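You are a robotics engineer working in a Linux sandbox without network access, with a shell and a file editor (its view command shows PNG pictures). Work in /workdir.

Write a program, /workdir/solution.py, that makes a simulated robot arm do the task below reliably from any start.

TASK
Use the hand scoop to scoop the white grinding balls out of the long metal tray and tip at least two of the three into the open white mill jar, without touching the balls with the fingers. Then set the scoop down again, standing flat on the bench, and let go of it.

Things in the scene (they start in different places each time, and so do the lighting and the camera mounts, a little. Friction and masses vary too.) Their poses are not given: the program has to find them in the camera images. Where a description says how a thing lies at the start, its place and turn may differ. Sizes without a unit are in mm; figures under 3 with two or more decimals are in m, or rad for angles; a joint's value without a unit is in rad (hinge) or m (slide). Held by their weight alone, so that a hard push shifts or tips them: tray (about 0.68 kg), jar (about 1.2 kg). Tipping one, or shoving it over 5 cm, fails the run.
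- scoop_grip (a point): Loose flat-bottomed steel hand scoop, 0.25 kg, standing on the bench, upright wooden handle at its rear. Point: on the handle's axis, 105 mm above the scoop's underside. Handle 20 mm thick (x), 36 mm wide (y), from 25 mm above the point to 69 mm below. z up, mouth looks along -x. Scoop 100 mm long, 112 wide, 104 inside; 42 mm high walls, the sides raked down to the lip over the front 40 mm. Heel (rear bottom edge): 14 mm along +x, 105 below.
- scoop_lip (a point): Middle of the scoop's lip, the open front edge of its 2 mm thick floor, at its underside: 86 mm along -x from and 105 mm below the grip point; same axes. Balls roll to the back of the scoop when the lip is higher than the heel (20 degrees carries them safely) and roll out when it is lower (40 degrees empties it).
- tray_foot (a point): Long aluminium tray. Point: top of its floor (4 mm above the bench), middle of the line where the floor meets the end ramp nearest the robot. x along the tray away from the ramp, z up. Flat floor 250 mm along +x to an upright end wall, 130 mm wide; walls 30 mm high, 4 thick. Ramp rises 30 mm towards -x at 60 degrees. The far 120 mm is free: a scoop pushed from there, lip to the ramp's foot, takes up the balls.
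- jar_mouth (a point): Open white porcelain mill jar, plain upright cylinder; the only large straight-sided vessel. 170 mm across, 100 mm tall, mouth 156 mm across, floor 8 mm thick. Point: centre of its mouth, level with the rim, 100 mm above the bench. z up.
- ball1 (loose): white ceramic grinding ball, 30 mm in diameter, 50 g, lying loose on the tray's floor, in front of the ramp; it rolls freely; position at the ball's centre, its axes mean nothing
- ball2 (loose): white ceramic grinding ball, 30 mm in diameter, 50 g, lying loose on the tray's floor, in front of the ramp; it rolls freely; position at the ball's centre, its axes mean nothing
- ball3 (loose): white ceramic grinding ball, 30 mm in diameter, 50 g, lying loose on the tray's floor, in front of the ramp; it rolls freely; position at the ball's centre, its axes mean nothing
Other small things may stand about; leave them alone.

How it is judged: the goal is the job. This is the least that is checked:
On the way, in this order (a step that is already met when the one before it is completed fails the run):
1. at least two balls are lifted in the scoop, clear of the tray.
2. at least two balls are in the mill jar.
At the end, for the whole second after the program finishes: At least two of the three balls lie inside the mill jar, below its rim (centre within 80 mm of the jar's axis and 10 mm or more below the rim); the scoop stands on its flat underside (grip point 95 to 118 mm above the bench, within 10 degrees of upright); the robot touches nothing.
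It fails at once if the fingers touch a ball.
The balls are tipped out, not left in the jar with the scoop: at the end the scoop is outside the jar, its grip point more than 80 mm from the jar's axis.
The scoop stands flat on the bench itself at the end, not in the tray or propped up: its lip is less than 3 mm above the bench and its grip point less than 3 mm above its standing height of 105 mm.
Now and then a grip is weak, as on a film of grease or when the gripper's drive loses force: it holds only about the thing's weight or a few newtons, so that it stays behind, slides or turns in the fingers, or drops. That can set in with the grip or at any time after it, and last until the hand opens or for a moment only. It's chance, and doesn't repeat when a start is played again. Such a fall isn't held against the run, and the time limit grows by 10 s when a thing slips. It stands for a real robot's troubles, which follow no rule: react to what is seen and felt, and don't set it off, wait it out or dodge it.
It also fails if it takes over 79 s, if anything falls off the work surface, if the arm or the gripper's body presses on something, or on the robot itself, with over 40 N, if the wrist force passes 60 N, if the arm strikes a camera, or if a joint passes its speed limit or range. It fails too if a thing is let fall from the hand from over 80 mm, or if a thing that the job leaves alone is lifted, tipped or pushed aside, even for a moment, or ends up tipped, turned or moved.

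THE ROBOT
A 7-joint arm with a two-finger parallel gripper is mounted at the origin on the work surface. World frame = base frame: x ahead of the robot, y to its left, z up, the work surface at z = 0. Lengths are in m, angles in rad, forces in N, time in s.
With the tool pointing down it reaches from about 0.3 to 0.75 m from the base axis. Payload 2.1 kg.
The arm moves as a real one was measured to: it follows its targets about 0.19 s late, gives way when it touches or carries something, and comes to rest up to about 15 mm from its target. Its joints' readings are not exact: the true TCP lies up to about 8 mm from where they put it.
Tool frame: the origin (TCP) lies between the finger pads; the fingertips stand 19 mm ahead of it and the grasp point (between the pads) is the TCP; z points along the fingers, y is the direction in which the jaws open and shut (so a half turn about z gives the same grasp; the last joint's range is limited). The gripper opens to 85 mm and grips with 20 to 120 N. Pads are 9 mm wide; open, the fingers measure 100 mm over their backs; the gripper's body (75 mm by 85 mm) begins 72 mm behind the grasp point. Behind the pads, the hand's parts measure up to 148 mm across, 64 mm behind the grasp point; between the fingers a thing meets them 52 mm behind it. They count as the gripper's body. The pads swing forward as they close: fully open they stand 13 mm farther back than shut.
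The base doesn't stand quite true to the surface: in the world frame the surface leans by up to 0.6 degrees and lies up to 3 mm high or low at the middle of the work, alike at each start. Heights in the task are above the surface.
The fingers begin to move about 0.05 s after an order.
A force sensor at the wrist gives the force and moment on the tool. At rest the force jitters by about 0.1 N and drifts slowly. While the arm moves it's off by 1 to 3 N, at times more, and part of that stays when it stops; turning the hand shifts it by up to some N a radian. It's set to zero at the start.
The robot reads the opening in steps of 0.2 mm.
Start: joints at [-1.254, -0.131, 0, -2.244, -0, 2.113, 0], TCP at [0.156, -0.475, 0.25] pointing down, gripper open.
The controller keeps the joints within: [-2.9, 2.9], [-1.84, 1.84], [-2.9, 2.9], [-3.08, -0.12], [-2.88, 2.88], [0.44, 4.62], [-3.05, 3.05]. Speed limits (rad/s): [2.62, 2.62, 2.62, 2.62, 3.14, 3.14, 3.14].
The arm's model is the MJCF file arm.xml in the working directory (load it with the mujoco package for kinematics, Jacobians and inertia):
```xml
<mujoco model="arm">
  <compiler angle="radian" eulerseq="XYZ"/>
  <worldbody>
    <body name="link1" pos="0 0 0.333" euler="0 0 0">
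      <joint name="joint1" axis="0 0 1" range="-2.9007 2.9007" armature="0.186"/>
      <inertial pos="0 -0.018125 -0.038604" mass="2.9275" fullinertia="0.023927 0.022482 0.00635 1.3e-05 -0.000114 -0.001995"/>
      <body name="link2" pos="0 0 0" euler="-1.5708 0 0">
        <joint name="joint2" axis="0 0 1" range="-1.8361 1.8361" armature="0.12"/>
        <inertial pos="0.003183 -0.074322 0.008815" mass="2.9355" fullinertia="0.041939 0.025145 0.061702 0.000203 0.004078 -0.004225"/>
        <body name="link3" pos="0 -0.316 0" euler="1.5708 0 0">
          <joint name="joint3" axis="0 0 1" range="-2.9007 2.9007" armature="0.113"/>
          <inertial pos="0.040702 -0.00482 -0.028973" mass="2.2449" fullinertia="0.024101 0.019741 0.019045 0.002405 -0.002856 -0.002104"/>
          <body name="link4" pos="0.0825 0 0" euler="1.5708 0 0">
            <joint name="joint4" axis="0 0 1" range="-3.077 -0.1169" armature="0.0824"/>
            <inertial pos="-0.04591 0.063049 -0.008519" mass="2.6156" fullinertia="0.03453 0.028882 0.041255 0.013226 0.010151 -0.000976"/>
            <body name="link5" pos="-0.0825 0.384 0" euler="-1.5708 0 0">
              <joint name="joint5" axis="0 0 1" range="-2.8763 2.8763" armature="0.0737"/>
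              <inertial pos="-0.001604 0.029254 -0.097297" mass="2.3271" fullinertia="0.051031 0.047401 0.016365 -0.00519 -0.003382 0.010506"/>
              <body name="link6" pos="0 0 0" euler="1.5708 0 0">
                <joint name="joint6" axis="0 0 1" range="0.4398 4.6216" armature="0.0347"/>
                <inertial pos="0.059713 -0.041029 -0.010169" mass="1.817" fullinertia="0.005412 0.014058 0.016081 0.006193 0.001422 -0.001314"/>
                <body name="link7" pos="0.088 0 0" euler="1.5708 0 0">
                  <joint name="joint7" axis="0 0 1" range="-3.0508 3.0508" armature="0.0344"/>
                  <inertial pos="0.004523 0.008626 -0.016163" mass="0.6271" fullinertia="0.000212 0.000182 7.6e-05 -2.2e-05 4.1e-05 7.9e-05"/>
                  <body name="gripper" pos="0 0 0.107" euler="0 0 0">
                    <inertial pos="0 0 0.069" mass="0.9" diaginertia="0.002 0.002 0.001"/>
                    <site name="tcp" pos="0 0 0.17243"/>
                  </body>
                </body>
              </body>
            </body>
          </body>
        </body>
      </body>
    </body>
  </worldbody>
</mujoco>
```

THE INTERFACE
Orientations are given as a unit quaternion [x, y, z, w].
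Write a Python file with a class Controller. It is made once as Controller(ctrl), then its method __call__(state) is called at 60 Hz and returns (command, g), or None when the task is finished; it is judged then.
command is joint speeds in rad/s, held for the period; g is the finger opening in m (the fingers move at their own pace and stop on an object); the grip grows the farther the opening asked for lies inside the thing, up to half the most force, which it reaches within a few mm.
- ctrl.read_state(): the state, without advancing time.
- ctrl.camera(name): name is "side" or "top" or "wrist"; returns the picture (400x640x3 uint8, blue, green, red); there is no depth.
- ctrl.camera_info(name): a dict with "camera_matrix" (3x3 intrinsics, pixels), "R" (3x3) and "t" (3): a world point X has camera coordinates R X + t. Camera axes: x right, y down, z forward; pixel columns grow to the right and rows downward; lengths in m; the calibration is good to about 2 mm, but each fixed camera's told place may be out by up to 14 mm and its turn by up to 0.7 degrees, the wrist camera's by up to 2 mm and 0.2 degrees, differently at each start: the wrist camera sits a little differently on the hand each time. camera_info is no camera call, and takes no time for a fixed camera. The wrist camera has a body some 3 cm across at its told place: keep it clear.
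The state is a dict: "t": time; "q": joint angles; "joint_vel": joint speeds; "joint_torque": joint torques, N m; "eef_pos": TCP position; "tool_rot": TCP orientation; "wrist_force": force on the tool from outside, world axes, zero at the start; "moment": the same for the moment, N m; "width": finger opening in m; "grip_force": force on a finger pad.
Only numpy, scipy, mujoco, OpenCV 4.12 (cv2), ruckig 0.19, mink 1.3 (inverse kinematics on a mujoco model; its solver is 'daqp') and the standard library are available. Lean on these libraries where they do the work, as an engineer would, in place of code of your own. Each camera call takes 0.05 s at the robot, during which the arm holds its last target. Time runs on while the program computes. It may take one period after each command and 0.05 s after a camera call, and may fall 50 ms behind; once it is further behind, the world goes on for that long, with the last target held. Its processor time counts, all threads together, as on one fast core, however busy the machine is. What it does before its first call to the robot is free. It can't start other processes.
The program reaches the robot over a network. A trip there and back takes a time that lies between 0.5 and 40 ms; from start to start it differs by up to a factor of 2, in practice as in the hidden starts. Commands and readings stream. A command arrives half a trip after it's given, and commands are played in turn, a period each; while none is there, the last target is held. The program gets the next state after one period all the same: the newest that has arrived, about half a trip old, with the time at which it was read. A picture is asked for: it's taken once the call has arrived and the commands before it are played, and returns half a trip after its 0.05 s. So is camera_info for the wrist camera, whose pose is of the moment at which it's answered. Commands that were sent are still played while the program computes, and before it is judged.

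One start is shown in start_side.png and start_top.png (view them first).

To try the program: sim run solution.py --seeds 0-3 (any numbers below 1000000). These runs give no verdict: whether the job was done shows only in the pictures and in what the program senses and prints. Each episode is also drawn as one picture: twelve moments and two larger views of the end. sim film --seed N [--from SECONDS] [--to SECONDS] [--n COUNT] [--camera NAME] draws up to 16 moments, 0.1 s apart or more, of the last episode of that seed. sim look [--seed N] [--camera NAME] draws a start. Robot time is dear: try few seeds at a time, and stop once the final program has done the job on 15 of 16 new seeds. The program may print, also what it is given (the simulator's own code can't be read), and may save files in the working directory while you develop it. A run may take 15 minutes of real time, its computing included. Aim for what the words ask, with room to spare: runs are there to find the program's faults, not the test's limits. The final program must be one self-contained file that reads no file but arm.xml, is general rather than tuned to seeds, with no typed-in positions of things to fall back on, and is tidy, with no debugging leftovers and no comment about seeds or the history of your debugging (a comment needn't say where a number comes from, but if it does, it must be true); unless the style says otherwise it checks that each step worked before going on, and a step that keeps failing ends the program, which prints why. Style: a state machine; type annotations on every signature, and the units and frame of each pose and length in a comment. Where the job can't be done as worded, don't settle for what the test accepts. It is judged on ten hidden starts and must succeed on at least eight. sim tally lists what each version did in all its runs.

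```bash
cd /workdir; ls -la; sim --help; nproc; python3 -V
```

View /workdir/start_side.png

View /workdir/start_top.png

```text
total 652
drwxr-xr-x  3 agent agent   4096 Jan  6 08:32 .
drwxr-xr-x 23 root  root    4096 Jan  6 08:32 ..
-rw-r--r--  1 agent agent   2520 Jan  1  1970 arm.xml
drwxr-xr-x  2 agent agent   4096 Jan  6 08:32 pics
-rw-r--r--  1 agent agent 337059 Jan  1  1970 start_side.png
-rw-r--r--  1 agent agent 309364 Jan  1  1970 start_top.png
usage: sim [-h] {run,look,film,tally} ...

positional arguments:
  {run,look,film,tally}

options:
  -h, --help            show this help message and exit
4
Python 3.13.15
```

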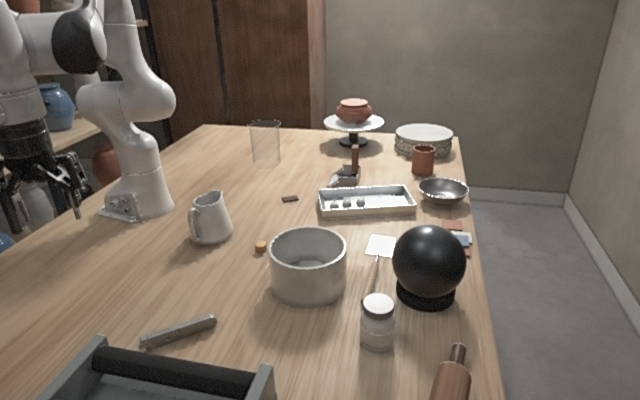

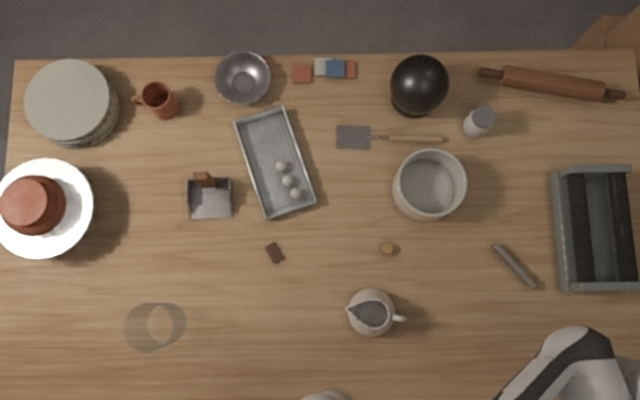

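```bash
cd /workdir; for c in run look film tally; do sim $c --help; done; for s in 0 1 2 3 4 5; do sim look --seed $s --camera top; done; ls pics
```

```text
usage: sim run [-h] [--seeds SEEDS] [--film] program

positional arguments:
  program

options:
  -h, --help     show this help message and exit
  --seeds SEEDS
  --film
usage: sim look [-h] [--seed SEED] [--camera CAMERA]

options:
  -h, --help       show this help message and exit
  --seed SEED
  --camera CAMERA
usage: sim film [-h] [--seed SEED] [--from START] [--to STOP] [--n N]
                [--camera CAMERA]

options:
  -h, --help       show this help message and exit
  --seed SEED
  --from START
  --to STOP
  --n N
  --camera CAMERA
usage: sim tally [-h] [program]

positional arguments:
  program

options:
  -h, --help  show this help message and exit
picture: /workdir/pics/look_1.png
picture: /workdir/pics/look_2.png
picture: /workdir/pics/look_3.png
picture: /workdir/pics/look_4.png
picture: /workdir/pics/look_5.png
picture: /workdir/pics/look_6.png
look_1.png
look_2.png
look_3.png
look_4.png
look_5.png
look_6.png
```

```bash
cd /workdir; python3 -c "
import cv2,numpy as np
im=[cv2.imread(f'pics/look_{i}.png') for i in range(1,7)]
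print(im[0].shape)
cv2.imwrite('m.png',np.vstack([np.hstack(im[i:i+2]) for i in (0,2,4)]))"
```

View /workdir/m.png

```text
(400, 640, 3)
```

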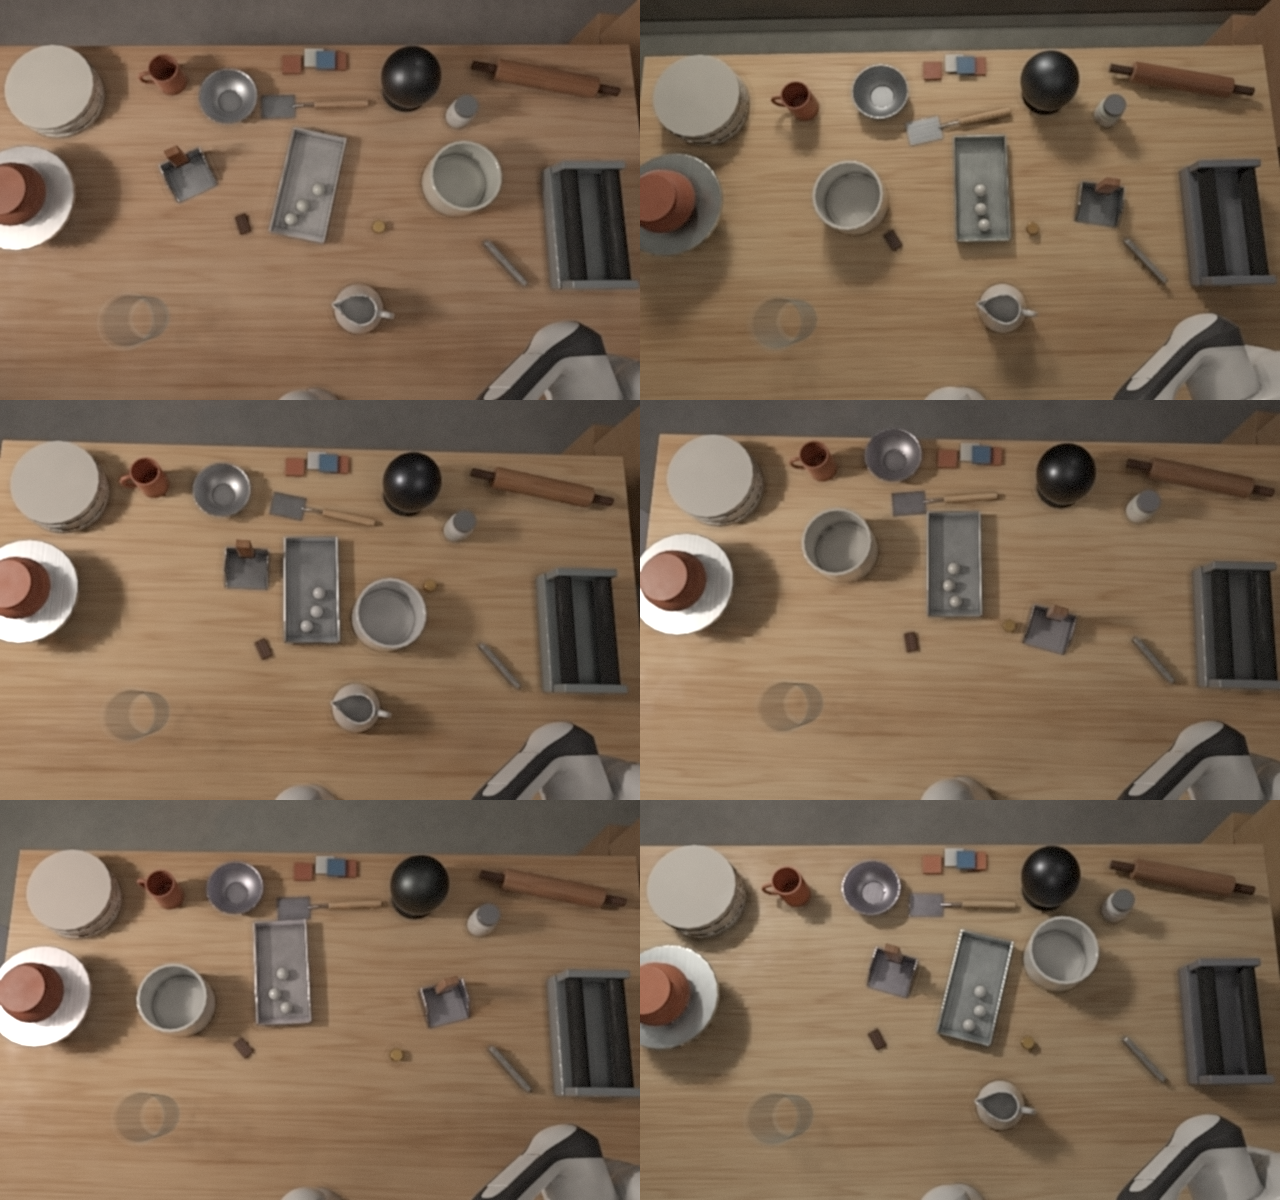

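```bash
cd /workdir; mkdir -p dev data; cat > dev/probe0.py <<'E'
import numpy as np, cv2, os
np.set_printoptions(precision=4,suppress=True)
class Controller:
    def __init__(s,ctrl):
        s.c=ctrl
        print(os.getcwd(), [a for a in dir(ctrl) if a[0]!='_'])
    def __call__(s,st):
        print(st)
        for n in ('side','top','wrist'):
            i=s.c.camera_info(n); print(n,i); R=np.array(i['R']);print('pos',-R.T@np.array(i['t']))
            cv2.imwrite(f'data/p0_{n}.png',s.c.camera(n))
        from scipy.spatial.transform import Rotation as Ro
        Rt=Ro.from_quat(st['tool_rot']).as_matrix()
        print(Rt); print('cam in tool',Rt.T@(-R.T@np.array(i['t'])-st['eef_pos']),Rt.T@R.T)
        print(s.c.read_state()['t'])
        return None
E
sim run dev/probe0.py --seeds 0; for s in 6 7 8 9 10 11 12 13 14 15 16 17; do sim look --seed $s --camera top; done >/dev/null; python3 -c "
import cv2,numpy as np
im=[cv2.imread(f'pics/look_{i}.png') for i in range(7,19)]
cv2.imwrite('m.png',np.vstack([np.hstack(im[i:i+3]) for i in (0,3,6,9)]))"; ls pics data
```

View /workdir/m.png

View /workdir/data/p0_wrist.png

```text
seed 0: ran (1.51 s)
  peaks (forces smoothed over 0.04 s; joint_speed as a share of its limit): {'wrist_N': 0.04, 'joint_speed': 0.0}
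  printed:
    /workdir ['PlanningError', 'camera', 'camera_info', 'read_state']
    {'t': 0.0, 'q': array([-1.254 , -0.1302,  0.    , -2.244 , -0.    ,  2.1127,  0.    ]), 'joint_vel': array([-0.0038, -0.0014, -0.0032,  0.0001,  0.0018,  0.0057,  0.0006]), 'joint_torque': array([  0.0365, -26.3868,   0.0017,  23.2519,   0.6839,   2.4043,
             0.0559]), 'eef_pos': array([ 0.1557, -0.475 ,  0.2497]), 'tool_rot': array([ 0.8098, -0.5867, -0.0004, -0.0003]), 'wrist_force': array([0., 0., 0.]), 'moment': array([-0.0035, -0.0023, -0.0053]), 'grip_force': 0.0, 'width': 0.085337}
    side {'camera_matrix': array([[427.1007,   0.    , 315.266 ],
           [  0.    , 427.1007, 193.1399],
           [  0.    ,   0.    ,   1.    ]]), 'R': array([[ 0.9678,  0.2515,  0.0015],
           [ 0.1128, -0.4288, -0.8963],
           [-0.2248,  0.8677, -0.4434]]), 't': array([-0.5017,  0.0206,  1.3025])}
    pos [ 0.776  -0.9951  0.5968]
    top {'camera_matrix': array([[517.2832,   0.    , 318.4475],
           [  0.    , 517.2832, 197.4593],
           [  0.    ,   0.    ,   1.    ]]), 'R': array([[-0.013 , -0.9999, -0.0001],
           [-0.9852,  0.0128, -0.1712],
           [ 0.1711, -0.0021, -0.9852]]), 't': array([-0.0035,  0.5328,  1.2288])}
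    pos [ 0.3145 -0.0077  1.3019]
    wrist {'camera_matrix': array([[422.4153,   0.    , 313.7437],
           [  0.    , 422.4153, 191.7746],
           [  0.    ,   0.    ,   1.    ]]), 'R': array([[ 0.9503,  0.3115,  0.0001],
           [ 0.2991, -0.9125,  0.279 ],
           [ 0.087 , -0.2651, -0.9603]]), 't': array([ 0.0236, -0.5167,  0.2685])}
    pos [ 0.1088 -0.4077  0.402 ]
    [[ 0.3115 -0.9502 -0.0003]
     [-0.9502 -0.3115  0.001 ]
     [-0.0011  0.     -1.    ]]
    cam in tool [-0.0788  0.0237 -0.1522] [[ 0.      0.96    0.2801]
     [-1.      0.0001 -0.0001]
     [-0.0001 -0.2801  0.96  ]]
    0.2
1 run
data:
p0_side.png
p0_top.png
p0_wrist.png

pics:
look_1.png
look_10.png
look_11.png
look_12.png
look_13.png
look_14.png
look_15.png
look_16.png
look_17.png
look_18.png
look_2.png
look_3.png
look_4.png
look_5.png
look_6.png
look_7.png
look_8.png
look_9.png
```

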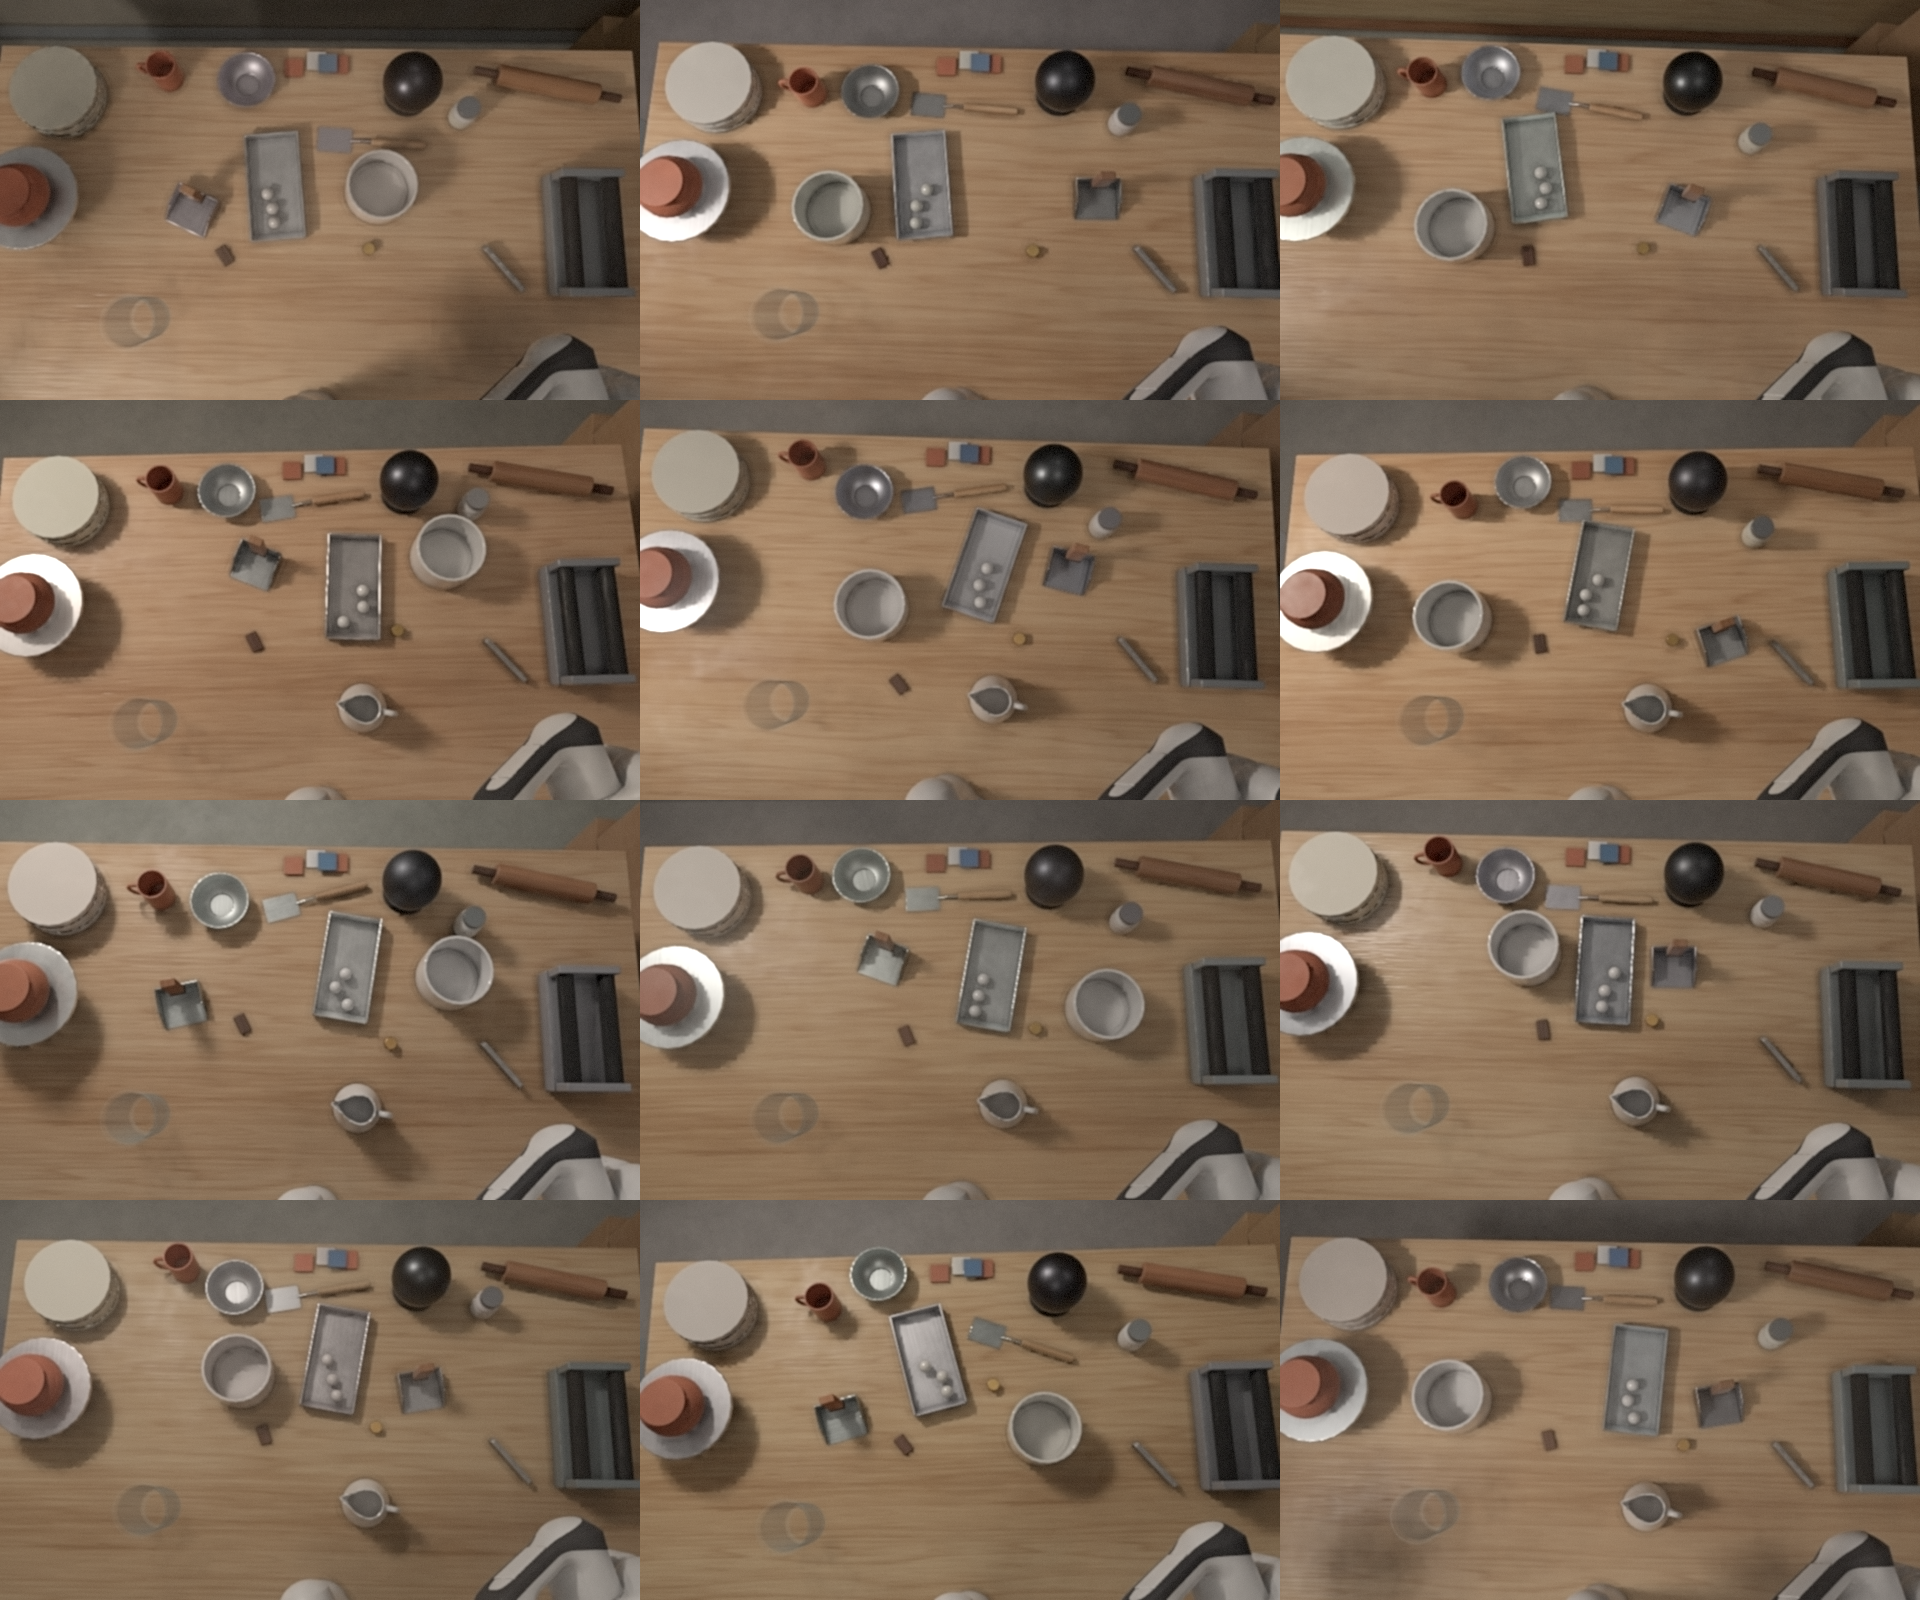

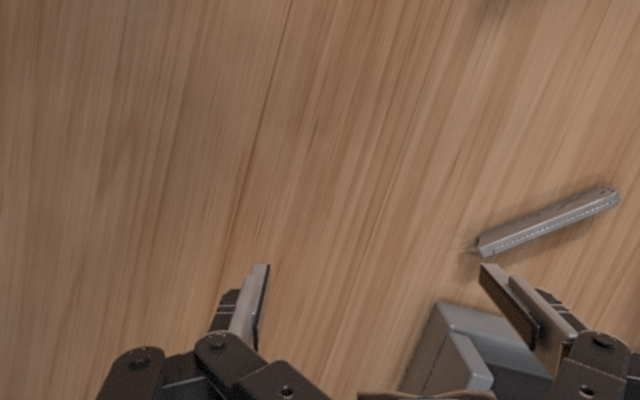

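```bash
cd /workdir; for s in $(seq 18 47); do sim look --seed $s --camera top; done >/dev/null; for i in $(seq 0 47); do cp pics/look_$((i+1)).png data/top_$i.png; done; python3 -c "
import cv2,numpy as np
out=[]
for i in (1,6,12,14,15,17):
    im=cv2.imread(f'data/top_{i}.png')[40:280,130:530]
    f=im.astype(np.float32); g=(f[...,2]-f[...,0])/(f.sum(2)+10)
    g=cv2.cvtColor(np.clip(g*900+30,0,255).astype(np.uint8),cv2.COLOR_GRAY2BGR)
    out.append(cv2.resize(np.hstack([im,g]),None,fx=1.25,fy=1.25,interpolation=cv2.INTER_CUBIC))
cv2.imwrite('m.png',np.vstack([np.hstack(out[i:i+2]) for i in (0,2,4)]))"
```

View /workdir/m.png

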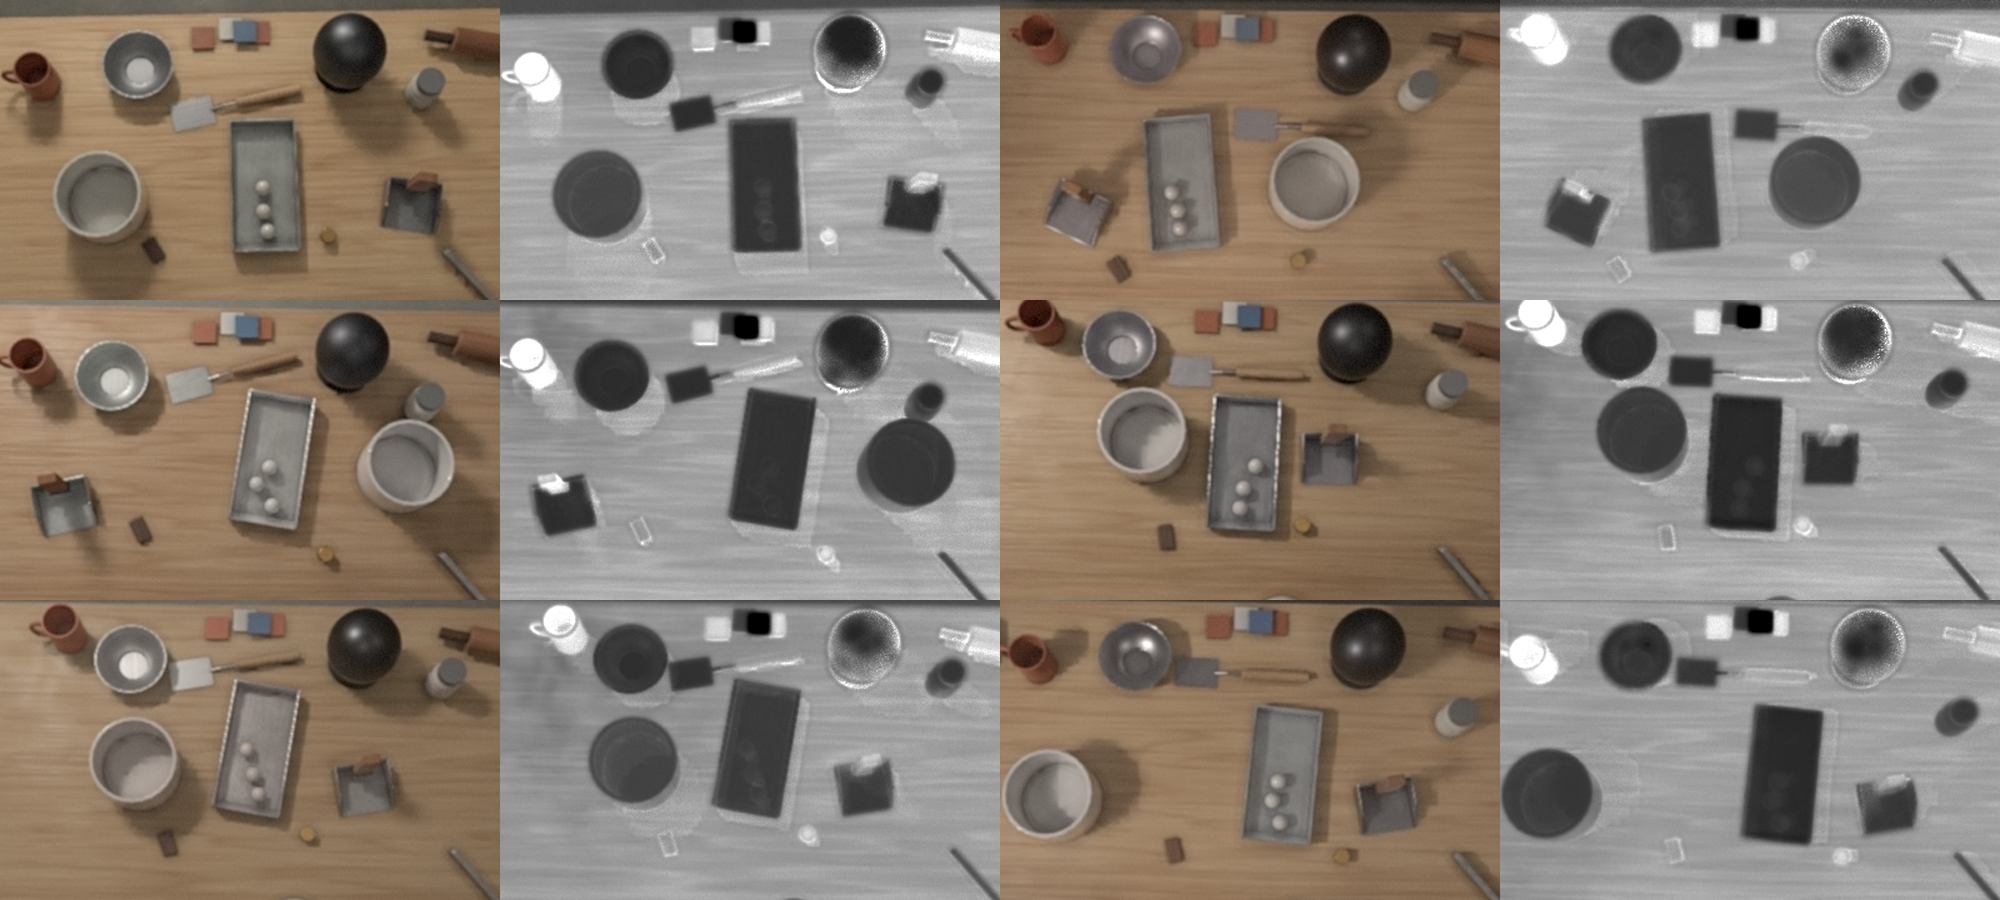

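```bash
cd /workdir; cat > dev/vis0.py <<'E'
import numpy as np, cv2
from dataclasses import dataclass
@dataclass
class View:
    image: np.ndarray
    K: np.ndarray
    R: np.ndarray
    t: np.ndarray
    def project(s,P):
        c=(P@s.R.T+s.t)@s.K.T
        return c[...,:2]/c[...,2:]
def warmth(im):
    f=im.astype(np.float32); return (f[...,2]-f[...,0])/(f.sum(2)+10)
CELL=0.004; X0,X1,Y0,Y1=0.2,0.95,-0.6,0.6
def plan(view,m,z):
    xs=np.arange(X0,X1,CELL); ys=np.arange(Y0,Y1,CELL)
    P=np.stack(np.broadcast_arrays(xs[:,None],ys[None,:],z),-1)
    uv=view.project(P).astype(np.float32)
    return cv2.remap(m,uv[...,0],uv[...,1],cv2.INTER_LINEAR,borderValue=0),P
def greyness(im):
    w=cv2.GaussianBlur(warmth(im),(0,0),0.7); wood=np.median(w)
    lo=np.percentile(w,8)
    return np.clip((wood-w)/(wood-lo)*2-0.5,0,1).astype(np.float32),w,wood
def match(g,dist,half,yaws):
    n=int(half/CELL)+4; a=np.arange(-n,n+1)*CELL; X,Y=np.meshgrid(a,a,indexing='ij')
    best=np.full(g.shape,-9.,np.float32); by=np.zeros(g.shape)
    for yaw in yaws:
        c,s=np.cos(yaw),np.sin(yaw); d=dist(c*X+s*Y,-s*X+c*Y)
        core=d<-0.003; rim=core&(d>-0.015); out=(d>0.005)&(d<0.015)
        k=(0.5*core/core.sum()+0.5*rim/rim.sum()-out/out.sum()).astype(np.float32)
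        r=cv2.filter2D(g,-1,k); by[r>best]=yaw; best=np.maximum(best,r)
    return best,by
def box(l,w): return lambda x,y: np.maximum(abs(x)-l/2,abs(y)-w/2)
def coarse(v):
    g,w,wood=greyness(v.image); res={}
    for name,z,dist,half,yaws in (('tray',0.025,box(.277,.141),.16,np.radians(np.arange(-45,46,3))),('jar',.08,lambda x,y:np.hypot(x,y)-.088,.09,[0]),('scoop',.02,box(.104,.116),.08,np.radians(np.arange(-45,46,6)))):
        m,P=plan(v,g,z); sc,by=match(m,dist,half,yaws)
        r=np.hypot(P[...,0],P[...,1]); sc[(r<.33)|(r>.78)]=-1
        i=np.unravel_index(sc.argmax(),sc.shape); 
        s2=sc.copy(); s2[np.linalg.norm(P-P[i],axis=2)<.06]=-1
        res[name]=(P[i],by[i],sc[i],s2.max(),P[np.unravel_index(s2.argmax(),sc.shape)])
    return res
TOP=dict(K=np.array([[517.2832,0,318.4475],[0,517.2832,197.4593],[0,0,1]]),R=np.array([[-0.013,-0.9999,-0.0001],[-0.9852,0.0128,-0.1712],[0.1711,-0.0021,-0.9852]]),t=np.array([-0.0035,0.5328,1.2288]))
if __name__=='__main__':
    import time
    np.set_printoptions(precision=2,suppress=True)
    for i in range(48):
        t=time.time();r=coarse(View(cv2.imread(f'data/top_{i}.png'),**TOP))
        print(i,*[f'{k} {p[:2]} {np.degrees(y):.0f} {s:.2f}/{s2:.2f} {p2[:2]}|' for k,(p,y,s,s2,p2) in r.items()],round(time.time()-t,2))
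E
python3 dev/vis0.py
```

```text
0 tray [0.57 0.02] -12 0.99/0.59 [0.51 0.03]| jar [ 0.58 -0.36] 0 0.85/0.47 [0.51 0.02]| scoop [0.6  0.32] 27 0.83/0.54 [ 0.66 -0.02]| 0.2
1 tray [ 0.56 -0.07] 0 0.99/0.59 [ 0.5  -0.07]| jar [0.54 0.26] 0 0.94/0.46 [ 0.5  -0.07]| scoop [ 0.52 -0.36] -9 0.79/0.72 [ 0.2 -0.6]| 0.2
2 tray [0.56 0.01] 0 1.00/0.59 [0.5  0.01]| jar [ 0.49 -0.18] 0 0.95/0.50 [ 0.5  -0.59]| scoop [0.61 0.17] -3 0.80/0.56 [ 0.35 -0.59]| 0.23
3 tray [0.63 0.  ] 0 0.97/0.59 [0.57 0.  ]| jar [0.67 0.29] 0 0.93/0.47 [ 0.56 -0.  ]| scoop [ 0.45 -0.24] -21 0.79/0.53 [ 0.54 -0.01]| 0.22
4 tray [0.61 0.08] 0 0.88/0.63 [0.67 0.08]| jar [0.53 0.34] 0 0.90/0.48 [0.54 0.07]| scoop [ 0.52 -0.33] 9 0.78/0.54 [0.52 0.07]| 0.22
5 tray [ 0.56 -0.05] -15 0.99/0.58 [ 0.62 -0.07]| jar [ 0.64 -0.26] 0 0.91/0.47 [ 0.5  -0.04]| scoop [0.6  0.16] -15 0.83/0.66 [ 0.2 -0.6]| 0.23
6 tray [0.57 0.1 ] 3 0.99/0.59 [0.51 0.1 ]| jar [ 0.56 -0.16] 0 0.97/0.47 [0.61 0.09]| scoop [0.51 0.31] -21 0.78/0.54 [0.48 0.08]| 0.22
7 tray [0.57 0.08] 3 0.99/0.58 [0.51 0.08]| jar [0.51 0.3 ] 0 0.94/0.47 [0.51 0.07]| scoop [ 0.53 -0.36] -3 0.83/0.54 [0.49 0.06]| 0.19
8 tray [0.62 0.15] 6 0.92/0.58 [0.56 0.14]| jar [0.47 0.34] 0 0.98/0.49 [ 0.5 -0.6]| scoop [ 0.5  -0.22] -21 0.88/0.57 [ 0.34 -0.59]| 0.18
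9 tray [ 0.57 -0.1 ] -3 0.96/0.58 [ 0.51 -0.1 ]| jar [ 0.64 -0.33] 0 0.80/0.48 [ 0.51 -0.1 ]| scoop [0.62 0.15] -21 0.82/0.71 [ 0.2 -0.6]| 0.18
10 tray [ 0.62 -0.08] -21 0.98/0.58 [ 0.57 -0.06]| jar [0.52 0.2 ] 0 0.97/0.50 [ 0.39 -0.6 ]| scoop [ 0.6  -0.29] -15 0.83/0.59 [ 0.36 -0.59]| 0.17
11 tray [ 0.6  -0.01] -12 0.90/0.57 [0.54 0.  ]| jar [0.49 0.35] 0 0.90/0.48 [0.52 0.58]| scoop [ 0.42 -0.32] 15 0.71/0.54 [ 0.52 -0.01]| 0.17
12 tray [ 0.62 -0.08] -9 0.99/0.58 [ 0.56 -0.08]| jar [ 0.59 -0.34] 0 0.83/0.47 [ 0.66 -0.08]| scoop [0.52 0.34] 15 0.82/0.54 [ 0.53 -0.08]| 0.17
13 tray [ 0.6  -0.09] -12 0.99/0.58 [ 0.66 -0.1 ]| jar [ 0.51 -0.36] 0 0.92/0.48 [ 0.53 -0.09]| scoop [0.64 0.18] -15 0.81/0.54 [ 0.51 -0.09]| 0.18
14 tray [ 0.61 -0.03] -3 0.99/0.58 [ 0.55 -0.02]| jar [0.66 0.17] 0 0.94/0.48 [ 0.54 -0.03]| scoop [ 0.61 -0.2 ] -3 0.87/0.54 [ 0.52 -0.04]| 0.17
15 tray [ 0.64 -0.05] -12 0.98/0.58 [ 0.7  -0.06]| jar [0.6  0.19] 0 0.96/0.47 [ 0.58 -0.05]| scoop [ 0.55 -0.27] 3 0.77/0.54 [ 0.56 -0.05]| 0.18
16 tray [0.64 0.07] 15 0.99/0.58 [0.58 0.05]| jar [ 0.45 -0.22] 0 0.96/0.49 [0.51 0.58]| scoop [0.48 0.28] 21 0.77/0.54 [0.56 0.04]| 0.22
17 tray [ 0.58 -0.1 ] -6 0.99/0.59 [ 0.64 -0.11]| jar [0.54 0.35] 0 0.97/0.47 [ 0.52 -0.1 ]| scoop [ 0.51 -0.32] 3 0.75/0.54 [ 0.5  -0.11]| 0.23
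18 tray [ 0.64 -0.04] -15 0.99/0.58 [ 0.58 -0.02]| jar [0.63 0.27] 0 0.93/0.48 [ 0.57 -0.03]| scoop [ 0.52 -0.31] -9 0.88/0.54 [ 0.55 -0.02]| 0.28
19 tray [0.55 0.05] -6 0.99/0.57 [0.49 0.06]| jar [0.62 0.29] 0 0.91/0.47 [ 0.38 -0.6 ]| scoop [ 0.55 -0.35] -27 0.82/0.54 [0.47 0.04]| 0.18
20 tray [0.62 0.07] 0 0.90/0.72 [0.68 0.07]| jar [ 0.58 -0.34] 0 0.85/0.48 [ 0.4 -0.6]| scoop [0.46 0.3 ] 27 0.92/0.57 [ 0.37 -0.59]| 0.18
21 tray [ 0.58 -0.01] -15 0.96/0.56 [0.52 0.  ]| jar [ 0.44 -0.19] 0 0.98/0.50 [ 0.51 -0.59]| scoop [0.49 0.23] -3 0.72/0.55 [ 0.66 -0.04]| 0.16
22 tray [ 0.62 -0.06] -6 0.99/0.60 [ 0.56 -0.06]| jar [0.44 0.26] 0 0.98/0.47 [ 0.66 -0.07]| scoop [ 0.55 -0.29] -9 0.87/0.54 [ 0.7  -0.09]| 0.17
23 tray [ 0.61 -0.08] -12 0.98/0.58 [ 0.67 -0.09]| jar [ 0.48 -0.35] 0 0.91/0.47 [ 0.54 -0.08]| scoop [0.66 0.2 ] -3 0.85/0.54 [ 0.7  -0.08]| 0.19
24 tray [0.58 0.04] 6 0.99/0.59 [0.52 0.03]| jar [ 0.44 -0.3 ] 0 0.95/0.47 [0.52 0.03]| scoop [0.56 0.25] -33 0.76/0.54 [0.5  0.02]| 0.16
25 tray [ 0.64 -0.16] -18 0.98/0.60 [ 0.7  -0.18]| jar [0.51 0.31] 0 0.91/0.48 [ 0.57 -0.14]| scoop [ 0.49 -0.34] -9 0.77/0.59 [ 0.2  -0.56]| 0.17
26 tray [0.55 0.05] 18 0.99/0.58 [0.64 0.08]| jar [0.62 0.27] 0 0.93/0.47 [0.59 0.06]| scoop [ 0.6  -0.27] -3 0.80/0.54 [0.48 0.02]| 0.2
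27 tray [ 0.6  -0.16] -9 0.99/0.57 [ 0.54 -0.15]| jar [ 0.62 -0.38] 0 0.80/0.46 [ 0.64 -0.17]| scoop [0.54 0.22] 21 0.88/0.64 [ 0.2 -0.6]| 0.23
28 tray [0.66 0.11] -9 0.98/0.59 [0.6  0.12]| jar [ 0.46 -0.35] 0 0.93/0.47 [0.52 0.58]| scoop [0.49 0.36] 15 0.82/0.54 [0.75 0.11]| 0.21
29 tray [ 0.55 -0.06] -6 1.00/0.59 [ 0.61 -0.06]| jar [0.54 0.23] 0 0.96/0.47 [ 0.49 -0.06]| scoop [ 0.62 -0.32] 21 0.82/0.54 [ 0.46 -0.06]| 0.24
30 tray [0.57 0.03] 3 1.00/0.62 [0.67 0.04]| jar [ 0.48 -0.32] 0 0.94/0.47 [0.51 0.02]| scoop [0.48 0.24] 9 0.75/0.54 [0.49 0.01]| 0.23
31 tray [0.65 0.06] 3 0.98/0.61 [ 0.42 -0.59]| jar [0.53 0.26] 0 0.96/0.58 [ 0.49 -0.6 ]| scoop [ 0.42 -0.32] -21 0.81/0.73 [ 0.34 -0.6 ]| 0.22
32 tray [0.58 0.12] 9 1.00/0.59 [0.66 0.13]| jar [0.43 0.36] 0 0.93/0.47 [0.52 0.1 ]| scoop [ 0.56 -0.32] -9 0.78/0.76 [ 0.2 -0.6]| 0.17
33 tray [0.64 0.06] 6 0.96/0.59 [0.58 0.06]| jar [0.49 0.27] 0 0.97/0.47 [0.57 0.06]| scoop [ 0.63 -0.25] 9 0.81/0.53 [0.55 0.07]| 0.18
34 tray [ 0.64 -0.03] 0 1.00/0.60 [ 0.58 -0.03]| jar [0.5  0.27] 0 0.97/0.47 [ 0.58 -0.02]| scoop [ 0.54 -0.27] 9 0.72/0.53 [ 0.73 -0.02]| 0.18
35 tray [ 0.64 -0.09] -3 0.98/0.59 [ 0.58 -0.09]| jar [0.63 0.26] 0 0.85/0.48 [ 0.57 -0.1 ]| scoop [ 0.49 -0.41] -27 0.80/0.54 [ 0.55 -0.1 ]| 0.19
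36 tray [ 0.58 -0.11] -6 0.99/0.59 [ 0.52 -0.1 ]| jar [ 0.56 -0.34] 0 0.87/0.50 [ 0.38 -0.6 ]| scoop [0.55 0.35] -9 0.80/0.67 [ 0.35 -0.6 ]| 0.17
37 tray [0.57 0.05] 6 0.96/0.64 [0.64 0.06]| jar [ 0.49 -0.22] 0 0.96/0.47 [0.51 0.04]| scoop [0.43 0.34] 15 0.80/0.53 [0.48 0.03]| 0.17
38 tray [0.64 0.  ] 9 0.94/0.70 [0.72 0.01]| jar [0.57 0.24] 0 0.90/0.46 [ 0.58 -0.01]| scoop [ 0.58 -0.32] -15 0.76/0.54 [ 0.56 -0.03]| 0.18
39 tray [0.55 0.07] -3 0.98/0.58 [0.49 0.08]| jar [0.52 0.32] 0 0.94/0.47 [0.49 0.06]| scoop [ 0.41 -0.38] -15 0.80/0.54 [0.46 0.06]| 0.18
40 tray [ 0.59 -0.09] -24 0.99/0.59 [ 0.53 -0.07]| jar [ 0.48 -0.31] 0 0.92/0.47 [ 0.62 -0.12]| scoop [0.5  0.29] -15 0.74/0.54 [ 0.66 -0.14]| 0.18
41 tray [0.71 0.12] 18 0.96/0.55 [0.65 0.1 ]| jar [ 0.64 -0.38] 0 0.82/0.54 [0.7 0.3]| scoop [0.47 0.23] 21 0.83/0.67 [ 0.2 -0.6]| 0.24
42 tray [ 0.6  -0.08] 0 0.99/0.59 [ 0.54 -0.09]| jar [0.54 0.37] 0 0.96/0.49 [ 0.38 -0.6 ]| scoop [ 0.35 -0.6 ] -3 0.64/0.63 [ 0.48 -0.34]| 0.23
43 tray [ 0.56 -0.03] 0 0.99/0.60 [ 0.5  -0.03]| jar [0.56 0.29] 0 0.96/0.47 [ 0.5  -0.02]| scoop [ 0.48 -0.27] -27 0.84/0.53 [ 0.65 -0.04]| 0.25
44 tray [0.58 0.05] 15 0.97/0.59 [0.66 0.07]| jar [ 0.58 -0.37] 0 0.87/0.48 [0.52 0.02]| scoop [0.49 0.19] 15 0.83/0.54 [0.5  0.01]| 0.18
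45 tray [0.58 0.09] 15 0.98/0.59 [0.52 0.08]| jar [0.48 0.26] 0 0.98/0.46 [0.52 0.06]| scoop [ 0.46 -0.36] 3 0.79/0.54 [0.5  0.06]| 0.18
46 tray [0.6  0.05] 9 0.99/0.58 [0.54 0.04]| jar [ 0.44 -0.27] 0 0.91/0.48 [0.54 0.03]| scoop [0.63 0.25] -27 0.75/0.71 [ 0.2  -0.59]| 0.17
47 tray [ 0.61 -0.02] -6 0.98/0.59 [ 0.55 -0.02]| jar [ 0.5  -0.38] 0 0.84/0.46 [ 0.54 -0.01]| scoop [0.65 0.22] -9 0.84/0.54 [ 0.7  -0.04]| 0.18
```

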